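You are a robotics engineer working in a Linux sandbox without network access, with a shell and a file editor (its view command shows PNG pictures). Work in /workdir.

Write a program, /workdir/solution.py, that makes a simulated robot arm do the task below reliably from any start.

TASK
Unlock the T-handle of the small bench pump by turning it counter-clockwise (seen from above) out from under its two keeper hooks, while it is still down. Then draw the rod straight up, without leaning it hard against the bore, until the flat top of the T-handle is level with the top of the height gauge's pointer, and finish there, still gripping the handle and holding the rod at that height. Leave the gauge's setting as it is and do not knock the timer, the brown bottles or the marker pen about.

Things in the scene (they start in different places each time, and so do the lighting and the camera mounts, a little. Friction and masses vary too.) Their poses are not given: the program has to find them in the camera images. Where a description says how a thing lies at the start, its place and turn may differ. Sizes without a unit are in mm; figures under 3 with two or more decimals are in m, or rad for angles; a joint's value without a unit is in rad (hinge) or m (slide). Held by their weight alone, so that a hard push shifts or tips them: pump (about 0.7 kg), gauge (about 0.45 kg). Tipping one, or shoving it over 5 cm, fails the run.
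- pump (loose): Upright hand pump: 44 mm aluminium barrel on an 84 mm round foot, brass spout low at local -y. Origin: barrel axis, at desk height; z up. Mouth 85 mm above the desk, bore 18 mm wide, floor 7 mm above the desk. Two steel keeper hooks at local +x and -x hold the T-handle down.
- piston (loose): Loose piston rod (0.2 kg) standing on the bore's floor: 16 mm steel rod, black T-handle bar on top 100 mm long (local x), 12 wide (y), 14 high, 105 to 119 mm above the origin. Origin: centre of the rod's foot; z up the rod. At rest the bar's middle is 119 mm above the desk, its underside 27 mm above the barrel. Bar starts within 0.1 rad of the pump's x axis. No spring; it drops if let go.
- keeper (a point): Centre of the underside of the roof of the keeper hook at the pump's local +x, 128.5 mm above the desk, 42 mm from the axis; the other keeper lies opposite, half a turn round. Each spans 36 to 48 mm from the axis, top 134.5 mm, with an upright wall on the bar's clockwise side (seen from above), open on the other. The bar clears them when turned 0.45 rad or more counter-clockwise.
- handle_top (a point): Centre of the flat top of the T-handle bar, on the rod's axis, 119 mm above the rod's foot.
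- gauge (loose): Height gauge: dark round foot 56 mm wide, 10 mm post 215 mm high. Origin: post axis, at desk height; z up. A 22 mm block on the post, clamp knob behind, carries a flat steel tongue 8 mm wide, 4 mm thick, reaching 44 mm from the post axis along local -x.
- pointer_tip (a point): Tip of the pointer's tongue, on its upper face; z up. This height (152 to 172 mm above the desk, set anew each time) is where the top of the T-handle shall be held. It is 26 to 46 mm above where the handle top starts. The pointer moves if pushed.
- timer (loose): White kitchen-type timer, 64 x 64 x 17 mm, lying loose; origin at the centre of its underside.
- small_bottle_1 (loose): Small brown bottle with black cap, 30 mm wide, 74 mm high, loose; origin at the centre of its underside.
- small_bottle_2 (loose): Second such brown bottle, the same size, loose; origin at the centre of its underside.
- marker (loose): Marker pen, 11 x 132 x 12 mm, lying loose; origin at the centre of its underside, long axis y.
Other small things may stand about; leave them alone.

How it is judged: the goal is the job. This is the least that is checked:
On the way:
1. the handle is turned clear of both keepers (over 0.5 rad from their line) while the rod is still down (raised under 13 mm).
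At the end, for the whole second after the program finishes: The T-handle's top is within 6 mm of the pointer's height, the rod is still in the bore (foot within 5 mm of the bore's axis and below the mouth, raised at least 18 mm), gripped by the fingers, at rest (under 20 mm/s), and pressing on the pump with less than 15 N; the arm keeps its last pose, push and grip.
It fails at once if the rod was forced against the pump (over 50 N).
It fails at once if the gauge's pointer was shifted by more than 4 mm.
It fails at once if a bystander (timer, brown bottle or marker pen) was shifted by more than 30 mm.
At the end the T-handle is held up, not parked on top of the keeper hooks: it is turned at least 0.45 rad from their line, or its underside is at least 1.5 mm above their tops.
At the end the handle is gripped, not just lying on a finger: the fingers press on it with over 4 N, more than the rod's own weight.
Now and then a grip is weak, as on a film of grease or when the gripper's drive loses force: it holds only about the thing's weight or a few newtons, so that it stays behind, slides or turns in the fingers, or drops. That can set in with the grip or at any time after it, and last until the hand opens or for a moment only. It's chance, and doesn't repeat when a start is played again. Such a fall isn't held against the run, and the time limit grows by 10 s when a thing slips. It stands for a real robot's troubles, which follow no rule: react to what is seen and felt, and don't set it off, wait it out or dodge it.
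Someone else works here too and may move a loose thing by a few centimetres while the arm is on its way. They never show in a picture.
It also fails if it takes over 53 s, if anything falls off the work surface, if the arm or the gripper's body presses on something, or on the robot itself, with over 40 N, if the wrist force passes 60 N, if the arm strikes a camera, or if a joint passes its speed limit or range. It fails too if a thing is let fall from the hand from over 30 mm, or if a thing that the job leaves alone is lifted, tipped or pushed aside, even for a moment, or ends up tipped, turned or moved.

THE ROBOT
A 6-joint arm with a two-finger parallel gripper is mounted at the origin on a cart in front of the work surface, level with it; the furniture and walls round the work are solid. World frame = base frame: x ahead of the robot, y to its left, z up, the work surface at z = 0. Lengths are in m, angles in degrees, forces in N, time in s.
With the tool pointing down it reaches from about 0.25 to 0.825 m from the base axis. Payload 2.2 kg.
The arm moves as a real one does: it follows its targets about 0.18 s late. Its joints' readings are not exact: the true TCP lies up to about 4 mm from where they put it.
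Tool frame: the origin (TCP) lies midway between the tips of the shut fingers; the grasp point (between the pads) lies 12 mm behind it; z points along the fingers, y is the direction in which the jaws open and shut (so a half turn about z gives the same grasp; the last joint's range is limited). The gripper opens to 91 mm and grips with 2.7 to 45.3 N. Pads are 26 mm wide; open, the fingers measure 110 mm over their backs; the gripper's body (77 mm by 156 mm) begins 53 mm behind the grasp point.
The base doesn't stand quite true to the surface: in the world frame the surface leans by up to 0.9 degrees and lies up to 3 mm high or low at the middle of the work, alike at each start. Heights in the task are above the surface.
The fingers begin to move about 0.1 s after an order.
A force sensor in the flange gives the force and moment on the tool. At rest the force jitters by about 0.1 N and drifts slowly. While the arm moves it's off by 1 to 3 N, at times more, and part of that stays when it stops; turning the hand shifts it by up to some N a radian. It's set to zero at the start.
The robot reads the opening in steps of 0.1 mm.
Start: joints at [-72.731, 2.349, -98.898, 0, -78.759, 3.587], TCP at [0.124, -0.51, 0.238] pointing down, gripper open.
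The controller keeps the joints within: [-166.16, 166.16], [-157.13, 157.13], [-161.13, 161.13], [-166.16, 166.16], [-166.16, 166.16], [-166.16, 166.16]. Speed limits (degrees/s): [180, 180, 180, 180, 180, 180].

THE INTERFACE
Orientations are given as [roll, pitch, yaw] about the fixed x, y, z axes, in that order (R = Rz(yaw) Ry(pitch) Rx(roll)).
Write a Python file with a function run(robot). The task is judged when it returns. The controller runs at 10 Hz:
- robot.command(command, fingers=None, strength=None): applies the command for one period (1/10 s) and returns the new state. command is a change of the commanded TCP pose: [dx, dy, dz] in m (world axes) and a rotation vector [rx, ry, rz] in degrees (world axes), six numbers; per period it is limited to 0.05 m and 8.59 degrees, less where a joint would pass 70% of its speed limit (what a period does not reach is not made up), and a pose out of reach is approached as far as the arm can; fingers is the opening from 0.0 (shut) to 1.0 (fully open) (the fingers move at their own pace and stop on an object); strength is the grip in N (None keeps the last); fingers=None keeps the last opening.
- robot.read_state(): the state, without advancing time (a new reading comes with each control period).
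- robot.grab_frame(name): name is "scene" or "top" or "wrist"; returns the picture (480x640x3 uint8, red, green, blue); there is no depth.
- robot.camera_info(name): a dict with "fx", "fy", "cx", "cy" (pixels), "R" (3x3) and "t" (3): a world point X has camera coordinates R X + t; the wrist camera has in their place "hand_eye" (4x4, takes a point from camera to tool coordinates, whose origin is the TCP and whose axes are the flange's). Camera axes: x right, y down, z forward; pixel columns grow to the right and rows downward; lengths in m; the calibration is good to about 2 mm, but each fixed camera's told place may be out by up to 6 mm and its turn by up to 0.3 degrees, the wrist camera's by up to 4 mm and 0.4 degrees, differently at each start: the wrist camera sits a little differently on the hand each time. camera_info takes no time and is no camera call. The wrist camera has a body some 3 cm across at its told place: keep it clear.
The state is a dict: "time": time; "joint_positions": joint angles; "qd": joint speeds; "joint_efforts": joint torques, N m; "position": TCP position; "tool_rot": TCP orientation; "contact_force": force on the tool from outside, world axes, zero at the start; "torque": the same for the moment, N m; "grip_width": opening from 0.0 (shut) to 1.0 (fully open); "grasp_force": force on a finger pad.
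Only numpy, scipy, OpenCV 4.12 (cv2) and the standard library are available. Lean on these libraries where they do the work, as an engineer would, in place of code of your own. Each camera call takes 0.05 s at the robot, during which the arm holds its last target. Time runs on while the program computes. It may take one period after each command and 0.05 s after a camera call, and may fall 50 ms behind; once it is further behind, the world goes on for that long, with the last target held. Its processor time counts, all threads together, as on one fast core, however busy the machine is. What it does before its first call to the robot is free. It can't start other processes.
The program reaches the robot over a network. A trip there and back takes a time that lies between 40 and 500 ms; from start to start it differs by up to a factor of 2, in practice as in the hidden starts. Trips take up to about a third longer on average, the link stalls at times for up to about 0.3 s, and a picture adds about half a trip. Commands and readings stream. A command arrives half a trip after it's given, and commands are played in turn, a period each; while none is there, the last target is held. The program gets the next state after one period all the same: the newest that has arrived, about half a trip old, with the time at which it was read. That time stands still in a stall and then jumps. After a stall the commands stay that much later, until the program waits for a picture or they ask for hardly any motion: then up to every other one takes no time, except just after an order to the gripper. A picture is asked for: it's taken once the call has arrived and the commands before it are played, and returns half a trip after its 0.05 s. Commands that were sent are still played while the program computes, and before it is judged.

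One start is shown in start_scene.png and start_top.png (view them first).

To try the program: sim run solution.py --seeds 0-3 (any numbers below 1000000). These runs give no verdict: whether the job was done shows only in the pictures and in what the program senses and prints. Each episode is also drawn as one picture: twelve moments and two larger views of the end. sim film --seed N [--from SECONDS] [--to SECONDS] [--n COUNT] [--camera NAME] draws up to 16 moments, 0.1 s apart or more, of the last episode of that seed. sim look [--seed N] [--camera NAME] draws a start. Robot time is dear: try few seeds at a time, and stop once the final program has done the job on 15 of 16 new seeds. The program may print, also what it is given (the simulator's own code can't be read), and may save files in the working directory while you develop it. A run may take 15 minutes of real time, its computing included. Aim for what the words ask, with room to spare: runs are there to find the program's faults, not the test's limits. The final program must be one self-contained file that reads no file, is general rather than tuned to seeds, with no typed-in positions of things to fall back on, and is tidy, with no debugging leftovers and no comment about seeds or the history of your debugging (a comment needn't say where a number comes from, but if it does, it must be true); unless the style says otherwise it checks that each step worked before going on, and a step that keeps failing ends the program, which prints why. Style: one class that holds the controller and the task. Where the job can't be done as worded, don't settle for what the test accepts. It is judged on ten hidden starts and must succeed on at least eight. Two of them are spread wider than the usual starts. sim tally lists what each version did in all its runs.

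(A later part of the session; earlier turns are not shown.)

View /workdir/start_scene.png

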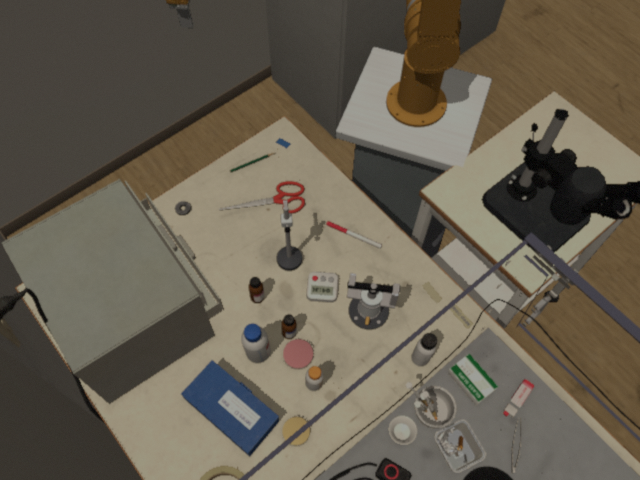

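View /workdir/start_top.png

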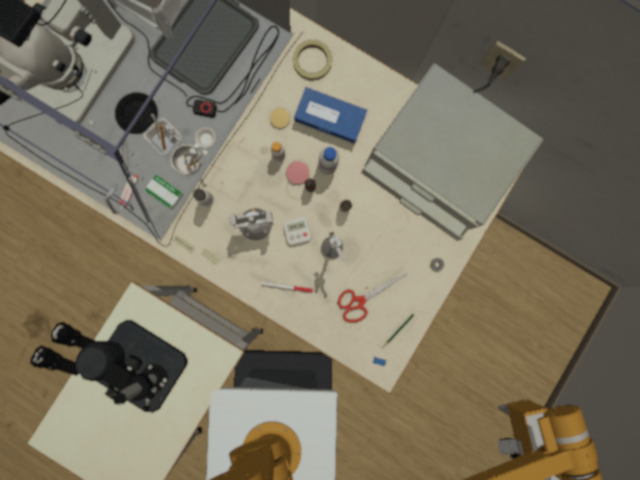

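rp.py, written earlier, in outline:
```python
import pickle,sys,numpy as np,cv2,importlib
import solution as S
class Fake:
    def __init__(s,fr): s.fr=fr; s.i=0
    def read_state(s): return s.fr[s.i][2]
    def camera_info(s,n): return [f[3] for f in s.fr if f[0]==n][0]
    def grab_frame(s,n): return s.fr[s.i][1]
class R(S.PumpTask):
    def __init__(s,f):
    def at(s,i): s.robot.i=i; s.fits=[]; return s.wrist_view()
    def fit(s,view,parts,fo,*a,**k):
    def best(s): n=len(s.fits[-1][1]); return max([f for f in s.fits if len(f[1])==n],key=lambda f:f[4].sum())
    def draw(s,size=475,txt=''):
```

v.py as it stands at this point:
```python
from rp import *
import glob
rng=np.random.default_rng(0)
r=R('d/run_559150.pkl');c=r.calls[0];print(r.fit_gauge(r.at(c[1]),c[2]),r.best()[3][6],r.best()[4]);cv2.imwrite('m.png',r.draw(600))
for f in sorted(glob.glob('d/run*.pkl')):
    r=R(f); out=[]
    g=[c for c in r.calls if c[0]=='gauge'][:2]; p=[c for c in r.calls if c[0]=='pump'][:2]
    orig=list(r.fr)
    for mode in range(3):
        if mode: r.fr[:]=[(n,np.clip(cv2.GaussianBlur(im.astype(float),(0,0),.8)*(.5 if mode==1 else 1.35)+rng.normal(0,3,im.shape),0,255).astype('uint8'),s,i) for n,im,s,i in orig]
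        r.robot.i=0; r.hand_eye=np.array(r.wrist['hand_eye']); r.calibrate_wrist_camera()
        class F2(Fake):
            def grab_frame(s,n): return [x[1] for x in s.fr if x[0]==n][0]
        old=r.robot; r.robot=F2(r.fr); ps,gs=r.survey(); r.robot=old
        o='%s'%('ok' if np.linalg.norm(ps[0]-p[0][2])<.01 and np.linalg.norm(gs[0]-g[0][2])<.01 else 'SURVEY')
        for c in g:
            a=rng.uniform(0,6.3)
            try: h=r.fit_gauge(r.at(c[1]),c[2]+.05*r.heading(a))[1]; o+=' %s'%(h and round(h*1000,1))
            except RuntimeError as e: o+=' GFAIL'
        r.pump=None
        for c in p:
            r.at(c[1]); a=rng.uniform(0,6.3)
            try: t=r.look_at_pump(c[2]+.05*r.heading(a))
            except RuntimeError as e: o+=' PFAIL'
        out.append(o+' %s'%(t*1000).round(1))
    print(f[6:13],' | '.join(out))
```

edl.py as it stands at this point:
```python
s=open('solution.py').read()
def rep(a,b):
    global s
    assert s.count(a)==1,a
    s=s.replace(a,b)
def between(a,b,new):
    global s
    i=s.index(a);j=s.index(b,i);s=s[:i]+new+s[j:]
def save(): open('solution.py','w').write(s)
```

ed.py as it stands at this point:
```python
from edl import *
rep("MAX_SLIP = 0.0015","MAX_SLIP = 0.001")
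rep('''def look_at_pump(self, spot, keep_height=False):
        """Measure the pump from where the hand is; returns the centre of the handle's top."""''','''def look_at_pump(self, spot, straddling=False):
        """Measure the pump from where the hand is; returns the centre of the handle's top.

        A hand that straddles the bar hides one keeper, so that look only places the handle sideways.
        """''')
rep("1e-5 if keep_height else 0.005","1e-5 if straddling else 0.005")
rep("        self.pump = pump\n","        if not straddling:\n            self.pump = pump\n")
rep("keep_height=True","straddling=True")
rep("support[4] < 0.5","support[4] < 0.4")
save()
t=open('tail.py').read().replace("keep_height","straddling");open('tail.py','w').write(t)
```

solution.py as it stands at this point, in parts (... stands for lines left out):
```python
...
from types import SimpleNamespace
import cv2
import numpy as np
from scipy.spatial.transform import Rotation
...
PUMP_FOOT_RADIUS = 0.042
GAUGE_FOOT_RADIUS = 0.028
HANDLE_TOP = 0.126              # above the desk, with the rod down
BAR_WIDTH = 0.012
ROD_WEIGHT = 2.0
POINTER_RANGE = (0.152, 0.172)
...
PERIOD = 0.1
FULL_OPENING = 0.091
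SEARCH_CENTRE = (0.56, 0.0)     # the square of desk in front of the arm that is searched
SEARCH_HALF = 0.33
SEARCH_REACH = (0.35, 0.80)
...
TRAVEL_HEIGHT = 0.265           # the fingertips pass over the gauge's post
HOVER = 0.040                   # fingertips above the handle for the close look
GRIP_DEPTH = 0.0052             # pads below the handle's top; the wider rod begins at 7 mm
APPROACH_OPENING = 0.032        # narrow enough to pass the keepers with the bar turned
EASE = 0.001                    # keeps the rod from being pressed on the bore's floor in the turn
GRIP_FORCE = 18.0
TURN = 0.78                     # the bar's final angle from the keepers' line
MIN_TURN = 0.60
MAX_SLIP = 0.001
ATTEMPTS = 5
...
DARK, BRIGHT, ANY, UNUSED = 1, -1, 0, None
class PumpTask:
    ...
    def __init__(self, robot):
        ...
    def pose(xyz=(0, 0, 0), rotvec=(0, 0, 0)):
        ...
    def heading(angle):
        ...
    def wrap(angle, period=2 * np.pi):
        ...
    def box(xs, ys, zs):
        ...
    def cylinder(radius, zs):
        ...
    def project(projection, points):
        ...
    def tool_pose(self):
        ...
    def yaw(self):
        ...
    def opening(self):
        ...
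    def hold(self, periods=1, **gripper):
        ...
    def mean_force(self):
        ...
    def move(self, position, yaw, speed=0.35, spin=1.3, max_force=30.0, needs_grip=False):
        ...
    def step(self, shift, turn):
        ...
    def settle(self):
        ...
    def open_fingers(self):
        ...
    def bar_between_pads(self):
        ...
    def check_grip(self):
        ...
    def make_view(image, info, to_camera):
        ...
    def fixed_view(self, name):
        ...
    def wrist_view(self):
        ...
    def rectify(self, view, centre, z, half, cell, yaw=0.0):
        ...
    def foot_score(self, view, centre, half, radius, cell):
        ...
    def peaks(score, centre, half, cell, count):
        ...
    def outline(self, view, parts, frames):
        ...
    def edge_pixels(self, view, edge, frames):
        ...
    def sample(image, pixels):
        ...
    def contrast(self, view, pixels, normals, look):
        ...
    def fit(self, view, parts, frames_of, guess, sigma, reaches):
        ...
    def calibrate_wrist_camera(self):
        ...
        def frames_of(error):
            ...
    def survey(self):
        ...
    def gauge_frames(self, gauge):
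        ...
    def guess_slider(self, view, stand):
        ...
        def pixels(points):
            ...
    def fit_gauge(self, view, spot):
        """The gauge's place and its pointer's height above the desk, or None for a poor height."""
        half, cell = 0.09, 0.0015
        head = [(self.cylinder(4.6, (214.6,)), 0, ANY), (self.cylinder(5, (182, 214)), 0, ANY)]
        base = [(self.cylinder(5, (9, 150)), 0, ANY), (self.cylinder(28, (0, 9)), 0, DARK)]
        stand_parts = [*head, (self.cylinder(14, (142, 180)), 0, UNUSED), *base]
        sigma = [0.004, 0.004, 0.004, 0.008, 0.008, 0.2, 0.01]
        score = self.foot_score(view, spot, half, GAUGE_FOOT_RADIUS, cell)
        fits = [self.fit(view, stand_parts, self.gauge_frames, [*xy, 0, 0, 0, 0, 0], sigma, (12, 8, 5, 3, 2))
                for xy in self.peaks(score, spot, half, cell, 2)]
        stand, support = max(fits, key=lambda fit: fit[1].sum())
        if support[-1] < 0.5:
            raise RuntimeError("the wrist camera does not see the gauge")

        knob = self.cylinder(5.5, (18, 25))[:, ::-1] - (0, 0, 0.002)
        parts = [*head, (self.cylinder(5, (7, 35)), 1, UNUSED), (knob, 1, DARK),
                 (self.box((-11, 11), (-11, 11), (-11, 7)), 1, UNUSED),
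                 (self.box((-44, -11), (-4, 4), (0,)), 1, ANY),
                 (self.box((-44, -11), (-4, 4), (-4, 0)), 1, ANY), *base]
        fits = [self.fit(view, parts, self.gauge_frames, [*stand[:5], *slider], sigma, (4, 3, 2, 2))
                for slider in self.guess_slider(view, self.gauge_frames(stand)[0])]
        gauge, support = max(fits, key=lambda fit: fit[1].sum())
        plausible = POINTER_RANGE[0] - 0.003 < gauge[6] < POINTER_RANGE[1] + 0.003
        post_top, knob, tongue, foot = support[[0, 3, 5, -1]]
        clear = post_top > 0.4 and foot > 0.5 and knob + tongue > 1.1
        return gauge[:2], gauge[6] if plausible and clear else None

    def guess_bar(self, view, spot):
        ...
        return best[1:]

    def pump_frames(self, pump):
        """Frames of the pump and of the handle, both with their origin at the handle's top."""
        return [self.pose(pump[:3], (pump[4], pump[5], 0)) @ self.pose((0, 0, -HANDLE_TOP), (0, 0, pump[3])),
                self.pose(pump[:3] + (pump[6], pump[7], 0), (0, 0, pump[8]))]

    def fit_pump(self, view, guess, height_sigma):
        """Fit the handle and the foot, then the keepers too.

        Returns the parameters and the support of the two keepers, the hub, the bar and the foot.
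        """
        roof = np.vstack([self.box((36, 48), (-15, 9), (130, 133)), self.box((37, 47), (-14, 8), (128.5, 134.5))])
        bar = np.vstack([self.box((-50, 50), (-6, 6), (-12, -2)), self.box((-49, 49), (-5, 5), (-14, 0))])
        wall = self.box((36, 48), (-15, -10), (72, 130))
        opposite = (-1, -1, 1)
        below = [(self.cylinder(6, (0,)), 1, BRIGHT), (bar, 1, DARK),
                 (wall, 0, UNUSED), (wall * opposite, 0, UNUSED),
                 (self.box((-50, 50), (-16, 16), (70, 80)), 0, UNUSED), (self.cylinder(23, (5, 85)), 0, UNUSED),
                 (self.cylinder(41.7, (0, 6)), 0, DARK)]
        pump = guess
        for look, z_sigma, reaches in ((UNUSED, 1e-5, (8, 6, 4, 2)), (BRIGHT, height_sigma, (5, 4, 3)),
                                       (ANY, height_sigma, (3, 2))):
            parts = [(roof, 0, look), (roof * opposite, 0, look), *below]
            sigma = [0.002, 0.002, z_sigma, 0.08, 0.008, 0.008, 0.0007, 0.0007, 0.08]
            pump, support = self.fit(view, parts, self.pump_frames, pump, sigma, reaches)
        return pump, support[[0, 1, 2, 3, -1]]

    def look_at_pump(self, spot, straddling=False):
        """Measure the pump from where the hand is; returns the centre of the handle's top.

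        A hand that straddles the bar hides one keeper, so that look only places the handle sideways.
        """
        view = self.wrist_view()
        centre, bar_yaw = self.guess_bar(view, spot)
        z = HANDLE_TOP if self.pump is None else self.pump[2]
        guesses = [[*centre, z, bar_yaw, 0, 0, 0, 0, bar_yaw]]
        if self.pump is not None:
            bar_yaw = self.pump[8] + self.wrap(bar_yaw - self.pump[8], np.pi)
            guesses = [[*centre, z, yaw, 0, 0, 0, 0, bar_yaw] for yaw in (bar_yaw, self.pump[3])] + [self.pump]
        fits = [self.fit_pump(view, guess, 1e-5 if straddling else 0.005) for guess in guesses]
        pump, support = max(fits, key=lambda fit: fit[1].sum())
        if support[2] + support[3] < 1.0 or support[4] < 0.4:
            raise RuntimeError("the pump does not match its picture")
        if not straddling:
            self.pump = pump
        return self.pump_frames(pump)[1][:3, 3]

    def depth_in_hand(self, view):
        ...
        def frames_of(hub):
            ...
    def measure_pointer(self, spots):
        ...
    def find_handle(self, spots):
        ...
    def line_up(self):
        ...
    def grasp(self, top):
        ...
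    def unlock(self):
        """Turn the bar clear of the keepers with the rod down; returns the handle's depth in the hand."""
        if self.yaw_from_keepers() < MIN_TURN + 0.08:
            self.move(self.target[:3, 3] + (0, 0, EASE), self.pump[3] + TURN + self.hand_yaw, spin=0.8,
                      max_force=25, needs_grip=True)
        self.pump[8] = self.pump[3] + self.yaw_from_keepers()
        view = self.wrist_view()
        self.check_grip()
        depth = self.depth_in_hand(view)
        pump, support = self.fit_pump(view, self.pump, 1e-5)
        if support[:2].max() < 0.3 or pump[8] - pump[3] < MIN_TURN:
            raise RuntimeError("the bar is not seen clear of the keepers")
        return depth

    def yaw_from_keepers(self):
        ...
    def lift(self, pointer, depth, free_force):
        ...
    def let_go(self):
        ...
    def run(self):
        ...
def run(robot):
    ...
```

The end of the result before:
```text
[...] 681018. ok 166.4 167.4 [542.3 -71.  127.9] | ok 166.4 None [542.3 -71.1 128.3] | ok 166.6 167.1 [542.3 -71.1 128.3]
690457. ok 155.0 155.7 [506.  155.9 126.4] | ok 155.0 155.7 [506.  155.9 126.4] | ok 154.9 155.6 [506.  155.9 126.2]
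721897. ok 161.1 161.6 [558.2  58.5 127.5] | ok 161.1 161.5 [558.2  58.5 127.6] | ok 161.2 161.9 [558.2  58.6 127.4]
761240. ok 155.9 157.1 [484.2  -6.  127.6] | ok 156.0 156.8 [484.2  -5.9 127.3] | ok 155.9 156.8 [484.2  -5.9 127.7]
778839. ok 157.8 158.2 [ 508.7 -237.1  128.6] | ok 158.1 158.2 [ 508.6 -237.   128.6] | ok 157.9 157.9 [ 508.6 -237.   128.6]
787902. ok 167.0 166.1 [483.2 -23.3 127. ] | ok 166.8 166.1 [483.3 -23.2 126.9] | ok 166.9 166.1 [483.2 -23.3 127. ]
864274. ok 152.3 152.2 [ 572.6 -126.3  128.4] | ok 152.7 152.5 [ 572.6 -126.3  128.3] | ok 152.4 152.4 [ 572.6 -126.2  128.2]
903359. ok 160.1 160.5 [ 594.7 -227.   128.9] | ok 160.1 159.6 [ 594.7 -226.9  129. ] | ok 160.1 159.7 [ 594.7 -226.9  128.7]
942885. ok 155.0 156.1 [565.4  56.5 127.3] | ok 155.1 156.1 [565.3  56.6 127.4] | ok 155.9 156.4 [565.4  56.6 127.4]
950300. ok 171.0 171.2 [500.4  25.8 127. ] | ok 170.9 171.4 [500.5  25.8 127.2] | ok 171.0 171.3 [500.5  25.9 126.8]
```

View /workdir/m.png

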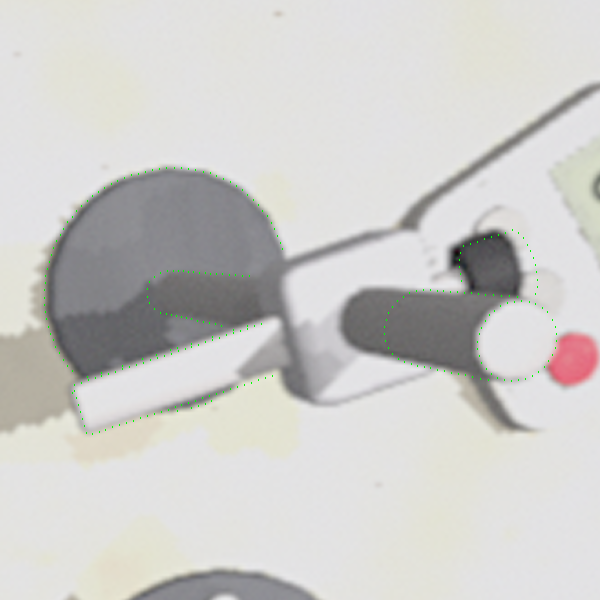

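```bash
cd /workdir; cat > v.py <<'E'
from rp import *
import glob
rng=np.random.default_rng(1);A=[];sup=[];n=0;none=0
for f in sorted(glob.glob('d/run*.pkl')):
    r=R(f); g=[c for c in r.calls if c[0]=='gauge']
    ref=np.median([h for h in [r.fit_gauge(r.at(c[1]),c[2])[1] for c in g] if h])
    orig=list(r.fr)
    for gain in (1,.45,.5,.6,1.3,1.5):
      for c in g:
        nm,im,s,i=orig[c[1]]
        if gain!=1: r.fr[c[1]]=(nm,np.clip(cv2.GaussianBlur(im.astype(float),(0,0),.8)*gain+rng.normal(0,3,im.shape),0,255).astype('uint8'),s,i)
        try: h=r.fit_gauge(r.at(c[1]),c[2]+rng.uniform(-.04,.04,2))[1]
        except RuntimeError: h=None
        n+=1;none+=h is None
        if h and abs(h-ref)>.002: print(f,gain,ref,r.best()[3]*1000,r.best()[4]);A.append(r.draw())
        elif h: sup.append(r.best()[4])
print(n,none,np.percentile(sup,[1,5,50],axis=0))
if A: sheet(A[:8])
E
python3 v.py
```

View /workdir/m.png

```text
246 3 [[0.61 0.57 0.   0.65 0.   0.48 0.   0.41 0.84]
 [0.7  0.64 0.   0.72 0.   0.54 0.   0.49 0.87]
 [0.88 0.79 0.   0.91 0.   0.82 0.77 0.73 1.  ]]
```

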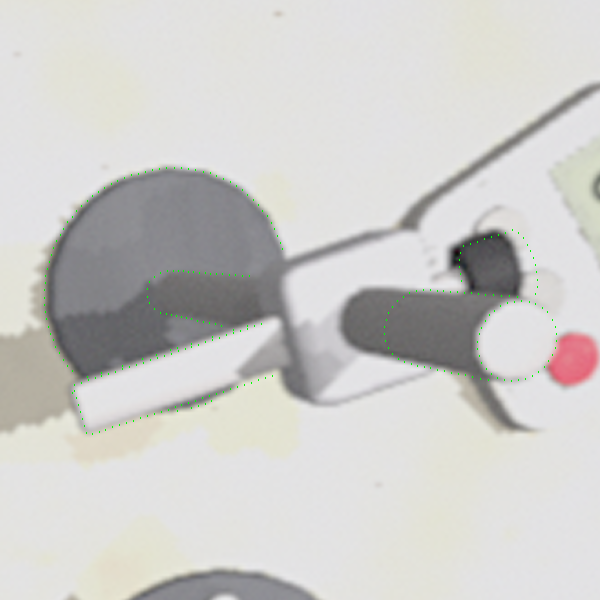

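```bash
cd /workdir; cat > ed.py <<'E'
from edl import *
rep("post_top > 0.4 and foot > 0.5 and knob + tongue > 1.1","min(post_top, foot) > 0.55 and min(knob, tongue) > 0.4")
save()
E
python3 ed.py
cat > inj.py <<'E'

_cmd=_Rec.command
def command(s,c,**k):
    d=s.__dict__; st=s.log[-1][2] if s.log else None
    if st is not None and st['grasp_force']>10 and c[2]>.001 and 'n' not in d and st['position'][2]>.14: d['n']=0
    if 'n' in d:
        d['n']+=1
        if MODE==0 and d['n']==1: k=dict(fingers=.15)
        if MODE==0 and d['n']==3: k=dict(fingers=0.)
        if MODE==1 and d['n']==1: k=dict(strength=2.7)
    return _cmd(s,c,**k)
_Rec.command=command
_fh=Dev.find_handle
def fh(s,spots):
    first=s.pump is None
    r=_fh(s,[x+(.03,-.03) for x in spots] if first and MODE==2 else spots)
    if first and MODE==2: s.pump[:2]+=(-.03,.03)
    return r
Dev.find_handle=fh
E
for m in 0 1 2; do (cat solution.py tail.py inj.py; echo "MODE=$m") > dev.py; sim run dev.py --seeds $((30+m)); done
```

```text
seed 30: ran (43.66 s, 1.02 s of it while the program computed)
  peaks (forces smoothed over 0.04 s; joint_speed as a share of its limit): {'wrist_N': 3.32, 'joint_speed': 0.36}
  printed:
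      3.5 gauge [ 508.21 -227.78] 158.84
      5.7 gauge [ 507.71 -226.89] 159.19
      8.7 pump [452.77 -18.34 127.85] yaw [ 96.13 101.73] tcp [409.54   5.16 265.91]
     12.3 pump [452.29 -18.1  127.09] yaw [ 97.4  101.66] tcp [452.94 -18.92 168.81]
     14.5 pump [452.25 -17.73 127.09] yaw [ 97.4  101.66] tcp [452.22 -17.75 121.78]
     17.9 inhand 5.47 z 121.7 F [-1.84 -2.22  0.49] grip 18.0 N 11.8 mm
    attempt 1: the handle slipped out of the fingers
     22.7 pump [450.49 -17.12 123.25] yaw [ 96.7  141.94] tcp [452.38 -18.56 168.11]
     24.8 pump [449.81 -16.57 123.25] yaw [ 96.7  141.94] tcp [450.5  -16.81 117.9 ]
    attempt 2: the pads did not close on the bar
     28.7 pump [449.94 -16.5  121.45] yaw [ 96.97 142.01] tcp [450.6  -17.09 164.16]
     30.8 pump [449.31 -15.96 121.45] yaw [ 96.97 142.01] tcp [449.94 -17.42 117.24]
    attempt 3: the pads did not close on the bar
     35.3 pump [450.71 -17.13 123.22] yaw [ 96.48 141.88] tcp [450.11 -15.96 162.85]
     37.3 pump [450.11 -16.35 123.22] yaw [ 96.48 141.88] tcp [450.67 -18.14 119.53]
     39.8 inhand 4.47 z 119.7 F [-0.56 -1.31 -0.46] grip 35.6 N 11.8 mm
     42.1 inhand 4.29 z 152.1 F [-2.37 -0.85 -2.32] grip 31.3 N 11.8 mm
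    holding the handle's top at 158.3 mm; the pointer is at 159.0 mm
    d/run_810280.pkl
seed 30 drawn, picture: /workdir/pics/film_40_30.png
1 run
seed 31: ran (31.78 s, 0.62 s of it while the program computed)
  peaks (forces smoothed over 0.04 s; joint_speed as a share of its limit): {'wrist_N': 7.4, 'joint_speed': 0.36}
  printed:
      4.7 gauge [588.77  80.33] 154.94
      6.8 gauge [586.31  81.28] 155.97
      9.5 pump [ 575.52 -138.67  128.93] yaw [87.99 91.72] tcp [ 539.37 -110.44  265.85]
     13.1 pump [ 575.78 -137.8   128.58] yaw [88.71 91.84] tcp [ 575.64 -139.15  169.88]
     15.2 pump [ 575.88 -137.82  128.58] yaw [88.71 91.84] tcp [ 575.77 -137.79  123.35]
     18.7 inhand 5.04 z 123.2 F [-1.85  0.33  0.75] grip 18.0 N 11.8 mm
     20.8 inhand 4.88 z 152.6 F [-1.48  1.17 -2.86] grip 2.7 N 11.9 mm
    attempt 1: the grip is weak (2.7 N)
     24.6 pump [ 575.82 -136.57  126.25] yaw [ 87.26 133.47] tcp [ 575.91 -138.12  169.65]
     26.6 pump [ 575.66 -136.11  126.25] yaw [ 87.26 133.47] tcp [ 575.8  -136.76  120.91]
     28.0 inhand 5.74 z 121.0 F [-2.42 -0.27  7.24] grip 31.8 N 11.9 mm
     30.3 inhand 5.60 z 150.2 F [-2.85  0.58 -3.22] grip 27.6 N 11.9 mm
    holding the handle's top at 155.0 mm; the pointer is at 155.5 mm
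    d/run_834425.pkl
seed 31 drawn, picture: /workdir/pics/film_41_31.png
1 run
seed 32: ran (22.72 s, 0.52 s of it while the program computed)
  peaks (forces smoothed over 0.04 s; joint_speed as a share of its limit): {'wrist_N': 2.81, 'joint_speed': 0.39}
  printed:
      4.0 gauge [488.43  32.42] 170.05
      6.0 gauge [487.38  33.6 ] 170.11
      8.3 pump [ 585.21 -129.77  128.45] yaw [78.   80.95] tcp [ 577.81 -125.67  266.07]
     11.9 pump [ 586.53 -128.79  124.95] yaw [78.81 80.36] tcp [ 555.4  -100.33  169.46]
     13.2 pump [ 585.55 -129.48  128.51] yaw [77.97 80.59] tcp [ 586.61 -129.15  165.88]
     15.1 pump [ 585.36 -129.39  128.51] yaw [77.97 80.59] tcp [ 585.6  -129.59  123.32]
     18.4 inhand 5.28 z 123.2 F [ 0.43 -0.02  0.87] grip 18.0 N 11.8 mm
     21.2 inhand 5.23 z 167.1 F [-1.23  0.16 -2.57] grip 18.0 N 11.8 mm
    holding the handle's top at 169.9 mm; the pointer is at 170.1 mm
    d/run_728924.pkl
seed 32 drawn, picture: /workdir/pics/film_42_32.png
1 run
```

```bash
cd /workdir; cat > ed.py <<'E'
from edl import *
between('''        """Measure the pump from where the hand is;''',"        pump, support = max",'''        """Measure the pump from where the hand is; returns the centre of the handle's top.

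        A hand that straddles the bar, or follows a turned bar, hides one keeper. The height then
        cannot be told from the picture, and the earlier one is kept.
        """
        view = self.wrist_view()
        centre, bar_yaw = self.guess_bar(view, spot)
        if self.pump is None:
            guesses, keep_height = [[*centre, HANDLE_TOP, bar_yaw, 0, 0, 0, 0, bar_yaw]], False
        else:
            bar_yaw = self.pump[8] + self.wrap(bar_yaw - self.pump[8], np.pi)
            guesses = [[*centre, self.pump[2], yaw, 0, 0, 0, 0, bar_yaw] for yaw in (bar_yaw, self.pump[3])]
            guesses.append(self.pump)
            keep_height = straddling or abs(self.pump[8] - self.pump[3]) > 0.3
        fits = [self.fit_pump(view, guess, keep_height) for guess in guesses]
''')
rep("def fit_pump(self, view, guess, height_sigma):","def fit_pump(self, view, guess, keep_height):")
between("        for look, z_sigma, reaches","            pump, support = self.fit(","""        for look, reaches in ((UNUSED, (8, 6, 4, 2)), (BRIGHT, (5, 4, 3)), (ANY, (3, 2))):
            parts = [(roof, 0, look), (roof * opposite, 0, look), *below]
            z_sigma = 1e-5 if keep_height or look is UNUSED else 0.005
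            sigma = [0.002, 0.002, z_sigma, 0.08, 0.008, 0.008, 0.0007, 0.0007, 0.08]
""")
rep("self.fit_pump(view, self.pump, 1e-5)","self.fit_pump(view, self.pump, keep_height=True)")
save()
E
python3 ed.py
for m in 0 1; do (cat solution.py tail.py inj.py; echo "MODE=$m") > dev.py; sim run dev.py --seeds $((30+m)); done; cat solution.py
```

```text
seed 30: ran (30.16 s, 0.52 s of it while the program computed)
  peaks (forces smoothed over 0.04 s; joint_speed as a share of its limit): {'wrist_N': 2.53, 'joint_speed': 0.35}
  printed:
      3.5 gauge [ 508.21 -227.78] 158.84
      5.7 gauge [ 507.68 -226.93] 159.41
      8.6 pump [452.76 -18.27 127.44] yaw [ 96.52 101.65] tcp [409.53   5.23 265.9 ]
     12.3 pump [452.3  -18.1  127.18] yaw [ 97.35 101.61] tcp [452.92 -18.77 168.39]
     14.3 pump [452.25 -17.63 127.18] yaw [ 97.35 101.61] tcp [452.26 -18.11 121.93]
     17.7 inhand 5.91 z 121.9 F [-1.66 -2.27  1.34] grip 18.0 N 11.8 mm
    attempt 1: the thing is out of the wrist camera's view
     22.7 pump [451.37 -18.   127.18] yaw [ 96.67 141.61] tcp [452.38 -18.38 168.16]
     24.8 pump [450.88 -17.55 127.18] yaw [ 96.67 141.61] tcp [451.41 -18.75 121.91]
     26.2 inhand 7.07 z 121.8 F [-0.59 -0.66 -0.02] grip 18.0 N 11.8 mm
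     28.6 inhand 7.02 z 154.8 F [-2.38 -0.9  -1.95] grip 18.0 N 11.8 mm
    holding the handle's top at 158.9 mm; the pointer is at 159.1 mm
    d/run_810280.pkl
seed 30 drawn, picture: /workdir/pics/film_43_30.png
1 run
seed 31: ran (31.67 s, 0.68 s of it while the program computed)
  peaks (forces smoothed over 0.04 s; joint_speed as a share of its limit): {'wrist_N': 3.48, 'joint_speed': 0.36}
  printed:
      4.7 gauge [588.77  80.33] 154.94
      6.9 gauge [586.29  81.28] 156.02
      9.5 pump [ 575.52 -138.67  128.89] yaw [88.61 91.67] tcp [ 539.34 -110.61  265.86]
     13.1 pump [ 575.75 -137.81  128.63] yaw [88.55 91.66] tcp [ 575.67 -138.99  169.82]
     15.2 pump [ 575.92 -137.85  128.63] yaw [88.55 91.66] tcp [ 575.74 -137.82  123.4 ]
     18.5 inhand 5.63 z 123.3 F [-1.87  0.41  0.16] grip 18.0 N 11.8 mm
     20.6 inhand 5.47 z 152.7 F [-1.81  0.99 -2.72] grip 2.7 N 11.9 mm
    attempt 1: the grip is weak (2.7 N)
     24.4 pump [ 575.97 -137.64  128.63] yaw [ 87.86 133.39] tcp [ 575.89 -137.93  169.64]
     26.4 pump [ 576.03 -137.37  128.63] yaw [ 87.86 133.39] tcp [ 575.88 -138.22  123.34]
     27.9 inhand 6.45 z 123.3 F [-1.59  0.63  0.63] grip 18.0 N 11.8 mm
     30.1 inhand 6.41 z 152.5 F [-3.07  0.66 -3.09] grip 18.0 N 11.8 mm
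    holding the handle's top at 155.2 mm; the pointer is at 155.5 mm
    d/run_834425.pkl
seed 31 drawn, picture: /workdir/pics/film_44_31.png
1 run
"""Unlock the pump's T-handle and hold it level with the height gauge's pointer.

The fixed cameras find the pump and the gauge roughly. The wrist camera then
measures them by fitting simple solid models to the edges in its pictures.
Lengths are in m and angles in rad, except where a name or comment says otherwise.
"""
from types import SimpleNamespace

import cv2
import numpy as np
from scipy.spatial.transform import Rotation

# The things
PUMP_FOOT_RADIUS = 0.042
GAUGE_FOOT_RADIUS = 0.028
HANDLE_TOP = 0.126              # above the desk, with the rod down
BAR_WIDTH = 0.012
ROD_WEIGHT = 2.0
POINTER_RANGE = (0.152, 0.172)

# The robot
PERIOD = 0.1
FULL_OPENING = 0.091
SEARCH_CENTRE = (0.56, 0.0)     # the square of desk in front of the arm that is searched
SEARCH_HALF = 0.33
SEARCH_REACH = (0.35, 0.80)

# The plan
TRAVEL_HEIGHT = 0.265           # the fingertips pass over the gauge's post
HOVER = 0.040                   # fingertips above the handle for the close look
GRIP_DEPTH = 0.0052             # pads below the handle's top; the wider rod begins at 7 mm
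APPROACH_OPENING = 0.032        # narrow enough to pass the keepers with the bar turned
EASE = 0.001                    # keeps the rod from being pressed on the bore's floor in the turn
GRIP_FORCE = 18.0
TURN = 0.78                     # the bar's final angle from the keepers' line
MIN_TURN = 0.60
MAX_SLIP = 0.001
ATTEMPTS = 5

# How a part's outline looks: darker or brighter than its surroundings, either, or not used
DARK, BRIGHT, ANY, UNUSED = 1, -1, 0, None


class PumpTask:
    """Controller and task. A step that fails raises RuntimeError with the reason."""

    def __init__(self, robot):
        self.robot = robot
        self.state = robot.read_state()
        self.target = self.tool_pose()
        self.wrist = robot.camera_info("wrist")
        self.hand_eye = np.array(self.wrist["hand_eye"])
        self.pump = None        # x, y, z, keepers' yaw, two tilts, rod's dx, dy, bar's yaw
        self.hand_yaw = None    # the hand's yaw minus the bar's: a multiple of pi
        self.lag = np.zeros(3)  # how far the arm comes to rest from its target
        self.depth = GRIP_DEPTH
        self.floor_z = None     # the TCP's height with the rod gripped and down

    # ---------------------------------------------------------------- geometry

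    @staticmethod
    def pose(xyz=(0, 0, 0), rotvec=(0, 0, 0)):
        matrix = np.eye(4)
        matrix[:3, :3] = cv2.Rodrigues(np.array(rotvec, float))[0]
        matrix[:3, 3] = xyz
        return matrix

    @staticmethod
    def heading(angle):
        return np.array([np.cos(angle), np.sin(angle)])

    @staticmethod
    def wrap(angle, period=2 * np.pi):
        return (angle + period / 2) % period - period / 2

    @staticmethod
    def box(xs, ys, zs):
        """Corners of a box given in mm."""
        return np.array([(x, y, z) for x in xs for y in ys for z in zs]) / 1000

    @staticmethod
    def cylinder(radius, zs):
        """Rim points of an upright cylinder given in mm."""
        angles = np.linspace(0, 2 * np.pi, 40, endpoint=False)
        return np.array([(radius * np.cos(a), radius * np.sin(a), z)
                         for a in angles for z in zs]) / 1000

    @staticmethod
    def project(projection, points):
        scaled = points @ projection[:, :3].T + projection[:, 3]
        return scaled[..., :2] / scaled[..., 2:]

    # ------------------------------------------------------------------ motion

    def tool_pose(self):
        turn = Rotation.from_euler("xyz", self.state["tool_rot"], degrees=True)
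        return self.pose(self.state["position"], turn.as_rotvec())

    def yaw(self):
        return np.arctan2(self.target[1, 0], self.target[0, 0])

    def opening(self):
        return self.state["grip_width"] * FULL_OPENING

    def hold(self, periods=1, **gripper):
        for _ in range(periods):
            self.state = self.robot.command(np.zeros(6), **gripper)

    def mean_force(self):
        readings = []
        for _ in range(2):
            self.hold()
            readings.append(self.state["contact_force"])
        return np.mean(readings, axis=0)

    def move(self, position, yaw, speed=0.35, spin=1.3, max_force=30.0, needs_grip=False):
        """Go straight to a tool-down pose and come to rest; back off from a contact."""
        goal = self.pose(position, (0, 0, yaw)) @ self.pose(rotvec=(np.pi, 0, 0))
        swing = self.wrap(yaw - self.yaw())
        shift = goal[:3, 3] - self.target[:3, 3]
        turn = Rotation.from_matrix(goal[:3, :3] @ self.target[:3, :3].T).as_rotvec()
        duration = np.pi / 2 * max(np.linalg.norm(shift) / speed, abs(swing) / spin)
        count = max(4, int(np.ceil(duration / PERIOD)))
        shares = np.diff((1 - np.cos(np.linspace(0, np.pi, count + 1))) / 2)
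        rest_force = np.array(self.state["contact_force"])
        for i, share in enumerate(shares):
            self.step(share * shift, share * turn)
            if np.linalg.norm(self.state["contact_force"] - rest_force) > max_force:
                for back in shares[i::-1][:5]:
                    self.step(-back * shift, -back * turn)
                self.settle()
                raise RuntimeError("the hand met an unexpected force")
            if needs_grip and not self.bar_between_pads():
                self.settle()
                raise RuntimeError("the handle slipped out of the fingers")
        self.settle()

    def step(self, shift, turn):
        self.state = self.robot.command(np.r_[shift, np.degrees(turn)])
        self.target[:3, :3] = self.pose(rotvec=turn)[:3, :3] @ self.target[:3, :3]
        self.target[:3, 3] += shift

    def settle(self):
        self.hold(3)
        for _ in range(20):
            self.hold()
            lag = np.linalg.norm(self.state["position"] - self.target[:3, 3])
            if lag < 0.005 and np.abs(self.state["qd"]).max() < 0.6:
                return
        raise RuntimeError("the arm did not reach its target")

    def open_fingers(self):
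        self.floor_z = None
        for _ in range(25):
            self.hold(fingers=APPROACH_OPENING / FULL_OPENING)
            if abs(self.opening() - APPROACH_OPENING) < 0.002:
                return
        raise RuntimeError("the fingers did not open")

    def bar_between_pads(self):
        return abs(self.opening() - BAR_WIDTH) < 0.0012

    def check_grip(self):
        if not self.bar_between_pads():
            raise RuntimeError(f"the fingers are {self.opening() * 1000:.1f} mm apart, not on the bar")
        if self.state["grasp_force"] < GRIP_FORCE / 2:
            raise RuntimeError(f"the grip is weak ({self.state['grasp_force']:.1f} N)")

    # ---------------------------------------------------------------- pictures

    @staticmethod
    def make_view(image, info, to_camera):
        """A picture with its projection. In `level`, only dark and colourless things are low."""
        intrinsics = np.array([[info["fx"], 0, info["cx"]], [0, info["fy"], info["cy"]], [0, 0, 1]])
        rgb = cv2.GaussianBlur(image.astype(np.float32), (0, 0), 0.7)
        red, green, blue = cv2.split(rgb)
        high, low = cv2.max(cv2.max(red, green), blue), cv2.min(cv2.min(red, green), blue)
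        return SimpleNamespace(rgb=rgb, level=np.log(2 * high - low + 10),
                               projection=intrinsics @ to_camera[:3],
                               hidden=np.zeros(image.shape[:2], np.uint8))

    def fixed_view(self, name):
        info = self.robot.camera_info(name)
        return self.make_view(self.robot.grab_frame(name), info, np.c_[info["R"], info["t"]])

    def wrist_view(self):
        """A wrist picture, taken at rest, with the hand masked out."""
        image = self.robot.grab_frame("wrist")
        self.state = self.robot.read_state()
        tool = self.tool_pose()
        view = self.make_view(image, self.wrist, np.linalg.inv(tool @ self.hand_eye))
        view.tool = tool
        inner = self.opening() * 500
        hand = [self.box((-40, 27), (-120, 120), (-90,))]
        for side in (1, -1):
            hand.append(np.vstack([self.box((-13, 13), (side * inner, side * (inner + 10)), (0,)),
                                   self.box((-13, 13), (side * inner, side * (inner + 24)), (-60,))]))
            hand.append(self.box((-30, 13), (side * inner, side * 120), (-58,)))
        for corners in hand:
            pixels = self.project(view.projection @ tool, corners)
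            cv2.fillConvexPoly(view.hidden, cv2.convexHull(np.rint(pixels).astype(np.int32)), 1)
        view.hidden = cv2.dilate(view.hidden, np.ones((5, 5), np.uint8))
        return view

    def rectify(self, view, centre, z, half, cell, yaw=0.0):
        """A square of the level plane at height z, seen from above, and where it is visible."""
        size = int(round(2 * half / cell)) + 1
        grid = np.array([[cell, 0, -half], [0, cell, -half], [0, 0, 0], [0, 0, 1]])
        warp = view.projection @ self.pose((*centre, z), (0, 0, yaw)) @ grid
        flags = cv2.WARP_INVERSE_MAP | cv2.INTER_LINEAR
        return (cv2.warpPerspective(view.level, warp, (size, size), flags=flags,
                                    borderMode=cv2.BORDER_REPLICATE),
                cv2.warpPerspective(1 - view.hidden, warp, (size, size), flags=flags))

    def foot_score(self, view, centre, half, radius, cell):
        """Map of how much each spot of the desk looks like a dark disc on a bright ground."""
        level, seen = self.rectify(view, centre, 0.006, half, cell)
        level = cv2.GaussianBlur(level, (0, 0), 0.8)
        slope_y, slope_x = np.gradient(level)
        weight = seen / (np.hypot(slope_x, slope_y) + 0.06)
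        r = radius / cell
        y, x = np.mgrid[-int(r) - 9:int(r) + 10, -int(r) - 9:int(r) + 10].astype(np.float32)
        distance = np.hypot(x, y) + 1e-6
        ring = np.exp(-0.5 * ((distance - r) / 0.8) ** 2)
        ring /= ring.sum() * distance
        rim = cv2.filter2D(slope_x * weight, -1, ring * x) + cv2.filter2D(slope_y * weight, -1, ring * y)
        inside = (distance > 0.55 * r) & (distance < r - 1.5)
        around = (distance > r + 2) & (distance < r + 8)
        shade = np.clip((np.percentile(level, 75) - level) / 0.7, 0, 1) * seen
        darker = cv2.filter2D(shade, -1, inside / inside.sum() - around / around.sum())
        return np.maximum(rim, 0) * np.maximum(darker, 0)

    @staticmethod
    def peaks(score, centre, half, cell, count):
        """The best spots of a score map, at least 5 cm apart."""
        score, spots = score.copy(), []
        for _ in range(count):
            at = cv2.minMaxLoc(score)[3]
            spots.append(np.array(centre) - half + cell * np.array(at))
            cv2.circle(score, at, int(0.05 / cell), 0, -1)
        return spots

    # ----------------------------------------------------------- model fitting

    def outline(self, view, parts, frames):
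        """Sample the visible outlines of convex parts (corners, frame index, look), front first."""
        covered = view.hidden.copy()
        limit = np.array(covered.shape[::-1]) - 4
        rows = []
        for number, (corners, frame, look) in enumerate(parts):
            projection = view.projection @ frames[frame]
            pixels = self.project(projection, corners)
            start = cv2.convexHull(pixels.astype(np.float32), returnPoints=False)[:, 0]
            if look is not UNUSED:
                end = np.roll(start, -1)
                sides = pixels[end] - pixels[start]
                lengths = np.linalg.norm(sides, axis=1) + 1e-9
                totals = np.cumsum(lengths)
                along = np.arange(1, totals[-1], 2.0)
                side = np.searchsorted(totals, along)
                left = ((totals[side] - along) / lengths[side])[:, None]
                points = corners[start[side]] * left + corners[end[side]] * (1 - left)
                normals = np.c_[sides[side, 1], -sides[side, 0]] / lengths[side, None]
                at = np.rint(self.project(projection, points)).astype(int)
                keep = np.all((at > 3) & (at < limit), axis=1)
                keep[keep] = covered[at[keep, 1], at[keep, 0]] == 0
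                rows.append(np.c_[points, normals, np.tile([frame, look, number], (len(at), 1))][keep])
            polygon = np.rint(pixels[start]).astype(np.int32)
            cv2.fillConvexPoly(covered, polygon, 1)
            cv2.polylines(covered, [polygon], True, 1, 2)
        rows = np.vstack(rows)
        if len(rows) < 10:
            raise RuntimeError("the thing is out of the wrist camera's view")
        return SimpleNamespace(points=rows[:, :3], normals=rows[:, 3:5], frame=rows[:, 5].astype(int),
< truncated lines 312-419 >
...          at = pixels(points)
            normals = pixels(points + np.array(outward) / 1000) - at
            normals /= np.linalg.norm(normals, axis=2, keepdims=True)
            strength = np.max([self.contrast(view, at + k * normals, normals, ANY) for k in (-1, 0, 1)], axis=0)
            score += (strength / (strength + 15)).mean(axis=1)
        guesses = []
        for _ in range(3):
            best = np.argmax(score)
            guesses.append((yaws[best], heights[best]))
            score[(np.abs(self.wrap(yaws - yaws[best])) < 0.15) & (np.abs(heights - heights[best]) < 0.005)] = -np.inf
        return guesses

    def fit_gauge(self, view, spot):
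        """The gauge's place and its pointer's height above the desk, or None for a poor height."""
        half, cell = 0.09, 0.0015
        head = [(self.cylinder(4.6, (214.6,)), 0, ANY), (self.cylinder(5, (182, 214)), 0, ANY)]
        base = [(self.cylinder(5, (9, 150)), 0, ANY), (self.cylinder(28, (0, 9)), 0, DARK)]
        stand_parts = [*head, (self.cylinder(14, (142, 180)), 0, UNUSED), *base]
        sigma = [0.004, 0.004, 0.004, 0.008, 0.008, 0.2, 0.01]
        score = self.foot_score(view, spot, half, GAUGE_FOOT_RADIUS, cell)
        fits = [self.fit(view, stand_parts, self.gauge_frames, [*xy, 0, 0, 0, 0, 0], sigma, (12, 8, 5, 3, 2))
                for xy in self.peaks(score, spot, half, cell, 2)]
        stand, support = max(fits, key=lambda fit: fit[1].sum())
        if support[-1] < 0.5:
            raise RuntimeError("the wrist camera does not see the gauge")

        knob = self.cylinder(5.5, (18, 25))[:, ::-1] - (0, 0, 0.002)
        parts = [*head, (self.cylinder(5, (7, 35)), 1, UNUSED), (knob, 1, DARK),
                 (self.box((-11, 11), (-11, 11), (-11, 7)), 1, UNUSED),
                 (self.box((-44, -11), (-4, 4), (0,)), 1, ANY),
                 (self.box((-44, -11), (-4, 4), (-4, 0)), 1, ANY), *base]
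        fits = [self.fit(view, parts, self.gauge_frames, [*stand[:5], *slider], sigma, (4, 3, 2, 2))
                for slider in self.guess_slider(view, self.gauge_frames(stand)[0])]
        gauge, support = max(fits, key=lambda fit: fit[1].sum())
        plausible = POINTER_RANGE[0] - 0.003 < gauge[6] < POINTER_RANGE[1] + 0.003
        post_top, knob, tongue, foot = support[[0, 3, 5, -1]]
        clear = min(post_top, foot) > 0.55 and min(knob, tongue) > 0.4
        return gauge[:2], gauge[6] if plausible and clear else None

    def guess_bar(self, view, spot):
        """Centre and yaw of the likeliest black bar with a brighter hub and brighter flanks."""
        half, cell = 0.11, 0.001
        best = (-np.inf, None, None)
        for yaw in np.radians(np.arange(0, 180, 5.0)):
            level, seen = self.rectify(view, spot, HANDLE_TOP, half, cell, yaw)
            arm, flank, patch = (cv2.blur(level, size) for size in ((21, 11), (21, 3), (3, 7)))
            flanks = np.tanh([np.roll(flank, (dy, dx), axis=(0, 1)) - np.roll(arm, dx, axis=1)
                              for dx in (-20, 20) for dy in (-8, 8)])
            hub = np.tanh([np.roll(patch, 4 * side, axis=1) - np.roll(patch, 8 * side, axis=1)
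                           for side in (1, -1)])
            score = flanks.mean(axis=0) + flanks.min(axis=0) + hub.mean(axis=0) + hub.min(axis=0)
            score[cv2.erode(seen, np.ones((5, 45), np.uint8), borderValue=0) == 0] = -np.inf
            _, value, _, at = cv2.minMaxLoc(score)
            if value > best[0]:
                along, across = cell * np.array(at) - half
                best = (value, spot + along * self.heading(yaw) + across * self.heading(yaw + np.pi / 2), yaw)
        if best[0] < 0.5:
            raise RuntimeError("the wrist camera does not see the handle")
        return best[1:]

    def pump_frames(self, pump):
        """Frames of the pump and of the handle, both with their origin at the handle's top."""
        return [self.pose(pump[:3], (pump[4], pump[5], 0)) @ self.pose((0, 0, -HANDLE_TOP), (0, 0, pump[3])),
                self.pose(pump[:3] + (pump[6], pump[7], 0), (0, 0, pump[8]))]

    def fit_pump(self, view, guess, keep_height):
        """Fit the handle and the foot, then the keepers too.

        Returns the parameters and the support of the two keepers, the hub, the bar and the foot.
        """
        roof = np.vstack([self.box((36, 48), (-15, 9), (130, 133)), self.box((37, 47), (-14, 8), (128.5, 134.5))])
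        bar = np.vstack([self.box((-50, 50), (-6, 6), (-12, -2)), self.box((-49, 49), (-5, 5), (-14, 0))])
        wall = self.box((36, 48), (-15, -10), (72, 130))
        opposite = (-1, -1, 1)
        below = [(self.cylinder(6, (0,)), 1, BRIGHT), (bar, 1, DARK),
                 (wall, 0, UNUSED), (wall * opposite, 0, UNUSED),
                 (self.box((-50, 50), (-16, 16), (70, 80)), 0, UNUSED), (self.cylinder(23, (5, 85)), 0, UNUSED),
                 (self.cylinder(41.7, (0, 6)), 0, DARK)]
        pump = guess
        for look, reaches in ((UNUSED, (8, 6, 4, 2)), (BRIGHT, (5, 4, 3)), (ANY, (3, 2))):
            parts = [(roof, 0, look), (roof * opposite, 0, look), *below]
            z_sigma = 1e-5 if keep_height or look is UNUSED else 0.005
            sigma = [0.002, 0.002, z_sigma, 0.08, 0.008, 0.008, 0.0007, 0.0007, 0.08]
            pump, support = self.fit(view, parts, self.pump_frames, pump, sigma, reaches)
        return pump, support[[0, 1, 2, 3, -1]]

    def look_at_pump(self, spot, straddling=False):
        """Measure the pump from where the hand is; returns the centre of the handle's top.

        A hand that straddles the bar, or follows a turned bar, hides one keeper. The height then
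        cannot be told from the picture, and the earlier one is kept.
        """
        view = self.wrist_view()
        centre, bar_yaw = self.guess_bar(view, spot)
        if self.pump is None:
            guesses, keep_height = [[*centre, HANDLE_TOP, bar_yaw, 0, 0, 0, 0, bar_yaw]], False
        else:
            bar_yaw = self.pump[8] + self.wrap(bar_yaw - self.pump[8], np.pi)
            guesses = [[*centre, self.pump[2], yaw, 0, 0, 0, 0, bar_yaw] for yaw in (bar_yaw, self.pump[3])]
            guesses.append(self.pump)
            keep_height = straddling or abs(self.pump[8] - self.pump[3]) > 0.3
        fits = [self.fit_pump(view, guess, keep_height) for guess in guesses]
        pump, support = max(fits, key=lambda fit: fit[1].sum())
        if support[2] + support[3] < 1.0 or support[4] < 0.4:
            raise RuntimeError("the pump does not match its picture")
        if not straddling:
            self.pump = pump
        return self.pump_frames(pump)[1][:3, 3]

    def depth_in_hand(self, view):
        """How far the handle's top lies behind the fingertips, from its hub seen between the pads."""
        def frames_of(hub):
            return [view.tool @ self.pose((0, hub[0], -hub[1]))]

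        fits = [self.fit(view, [(self.cylinder(6, (0,)), 0, BRIGHT)], frames_of, [0, depth],
                         [0.001, 0.005], (6, 4, 2)) for depth in (0.0, 0.004, 0.008)]
        hub, support = max(fits, key=lambda fit: fit[1].sum())
        if support[0] < 0.6:
            raise RuntimeError("the handle is not seen between the fingers")
        return hub[1]

    # -------------------------------------------------------------------- task

    def measure_pointer(self, spots):
        """Look at the gauge obliquely from either side until two heights agree."""
        for spot in spots:
            heights, misses = [], 0
            for side, swing in ((1, 0.5), (-1, 0.5), (-1, 0.9), (1, 0.1), (-1, 0.2), (1, 0.7)):
                yaw = np.arctan2(spot[1], spot[0]) + 0.25 + side * swing
                offset = 0.05 * self.heading(yaw) + 0.095 * self.heading(yaw - side * np.pi / 2)
                self.move((*(spot - offset), TRAVEL_HEIGHT), yaw)
                try:
                    spot, height = self.fit_gauge(self.wrist_view(), spot)
                except RuntimeError as trouble:
                    print(f"gauge: {trouble}")
                    misses += 1
                    if misses == 2:
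                        break
                    continue
                if height is not None:
                    agreeing = [other for other in heights if abs(other - height) < 0.002]
                    if agreeing:
                        return float(np.mean(agreeing + [height]))
                    heights.append(height)
        raise RuntimeError("the pointer's height could not be measured")

    def find_handle(self, spots):
        """Find the handle from travel height and go over it, turned to suit the last joint."""
        for spot in spots:
            azimuth = np.arctan2(spot[1], spot[0])
            self.move((*(spot - 0.05 * self.heading(azimuth - 0.5)), TRAVEL_HEIGHT), azimuth - 0.5)
            try:
                top = self.look_at_pump(spot)
            except RuntimeError as trouble:
                print(f"pump: {trouble}")
                continue
            middle = azimuth - 0.95
            self.hand_yaw = middle + self.wrap(self.pump[3] - middle, np.pi) - self.pump[3]
            self.move((*top[:2], TRAVEL_HEIGHT), self.pump[8] + self.hand_yaw)
            return top
        raise RuntimeError("the pump was not found")

    def line_up(self):
        """Hover over the handle until a fresh picture shows it right below the fingers."""
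        top = self.pump_frames(self.pump)[1][:3, 3]
        for _ in range(4):
            self.move(top + (0, 0, HOVER), self.pump[8] + self.hand_yaw, speed=0.15)
            try:
                top = self.look_at_pump(top[:2])
            except RuntimeError as trouble:
                print(f"pump: {trouble}")
                top = self.find_handle([top[:2]])
                continue
            off_line = np.linalg.norm(top[:2] - self.state["position"][:2])
            if off_line < 0.005 and abs(self.wrap(self.pump[8] + self.hand_yaw - self.yaw())) < 0.1:
                return top
        raise RuntimeError("the hand could not be lined up with the handle")

    def grasp(self, top):
        """Go down round the bar, centre on it and close the fingers; returns the free hand's force."""
        yaw = self.pump[8] + self.hand_yaw
        self.lag = self.state["position"] - self.target[:3, 3]
        self.move(top - (0, 0, self.depth) - self.lag, yaw, speed=0.06, max_force=10)
        error = self.look_at_pump(top[:2], straddling=True) - (0, 0, self.depth) - self.state["position"]
        if np.linalg.norm(error) > 0.005:
            raise RuntimeError("the handle is no longer between the fingers")
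        if np.linalg.norm(error) > 0.0015:
            self.move(self.target[:3, 3] + 0.7 * error, yaw, max_force=10)

        free_force = self.mean_force()
        for _ in range(20):
            before = self.opening()
            self.hold(fingers=0.0, strength=GRIP_FORCE)
            if self.opening() < 0.02 and abs(self.opening() - before) < 0.0002:
                break
        if self.mean_force()[2] - free_force[2] > 12 or not self.bar_between_pads():
            self.depth += 0.001 if self.opening() < BAR_WIDTH / 2 else -0.001
            raise RuntimeError("the pads did not close on the bar")
        self.check_grip()
        self.floor_z = self.state["position"][2]
        return free_force

    def unlock(self):
        """Turn the bar clear of the keepers with the rod down; returns the handle's depth in the hand."""
        if self.yaw_from_keepers() < MIN_TURN + 0.08:
            self.move(self.target[:3, 3] + (0, 0, EASE), self.pump[3] + TURN + self.hand_yaw, spin=0.8,
                      max_force=25, needs_grip=True)
        self.pump[8] = self.pump[3] + self.yaw_from_keepers()
        view = self.wrist_view()
        self.check_grip()
        depth = self.depth_in_hand(view)
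        pump, support = self.fit_pump(view, self.pump, keep_height=True)
        if support[:2].max() < 0.3 or pump[8] - pump[3] < MIN_TURN:
            raise RuntimeError("the bar is not seen clear of the keepers")
        return depth

    def yaw_from_keepers(self):
        return self.wrap(self.yaw() - self.hand_yaw - self.pump[3])

    def lift(self, pointer, depth, free_force):
        """Draw the handle's top up to the pointer and check the hold; returns the height reached."""
        side_force = self.state["contact_force"][:2]
        goal = self.floor_z + pointer - HANDLE_TOP
        for _ in range(3):
            self.move((*self.target[:2, 3], goal - self.lag[2]), self.yaw(), speed=0.03, max_force=20,
                      needs_grip=True)
            self.lag = self.state["position"] - self.target[:3, 3]
            if abs(self.state["position"][2] - goal) < 0.0015:
                break
        else:
            raise RuntimeError("the hand did not reach the pointer's height")
        slip = depth - self.depth_in_hand(self.wrist_view())
        if abs(slip) > MAX_SLIP:
            raise RuntimeError(f"the handle slid {slip * 1000:.1f} mm in the fingers")
        self.hold()
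        self.check_grip()
        load = np.linalg.norm(self.state["contact_force"] - (*side_force, free_force[2] - ROD_WEIGHT))
        if load > 6:
            raise RuntimeError(f"the rod drags on the pump ({load:.1f} N)")
        return HANDLE_TOP + self.state["position"][2] - self.floor_z - slip

    def let_go(self):
        """Lower the rod if it is still held, open the fingers and rise clear of the handle."""
        x, y, z = self.target[:3, 3]
        if self.floor_z is not None and z > self.floor_z + 0.003 and self.bar_between_pads():
            try:
                # Fingers that lose the bar snap shut, so they stay above where its top comes to rest.
                self.move((x, y, min(z, self.pump[2] + 0.003)), self.yaw(), speed=0.05, max_force=10,
                          needs_grip=True)
            except RuntimeError as trouble:
                print(f"setting down: {trouble}")
        self.open_fingers()
        self.move((x, y, max(z, self.pump[2] + HOVER)), self.yaw(), speed=0.12, max_force=np.inf)

    def run(self):
        self.calibrate_wrist_camera()
        pump_spots, gauge_spots = self.survey()
        pointer = self.measure_pointer(gauge_spots)
        self.open_fingers()
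        self.find_handle(pump_spots)
        for attempt in range(1, ATTEMPTS + 1):
            try:
                free_force = self.grasp(self.line_up())
                height = self.lift(pointer, self.unlock(), free_force)
            except RuntimeError as trouble:
                print(f"attempt {attempt}: {trouble}")
                self.let_go()
                continue
            print(f"holding the handle's top at {height * 1000:.1f} mm; the pointer is at {pointer * 1000:.1f} mm")
            return
        raise RuntimeError(f"{ATTEMPTS} attempts to draw the rod failed")


def run(robot):
    try:
        PumpTask(robot).run()
    except RuntimeError as trouble:
        print(f"stopped: {trouble}")
```

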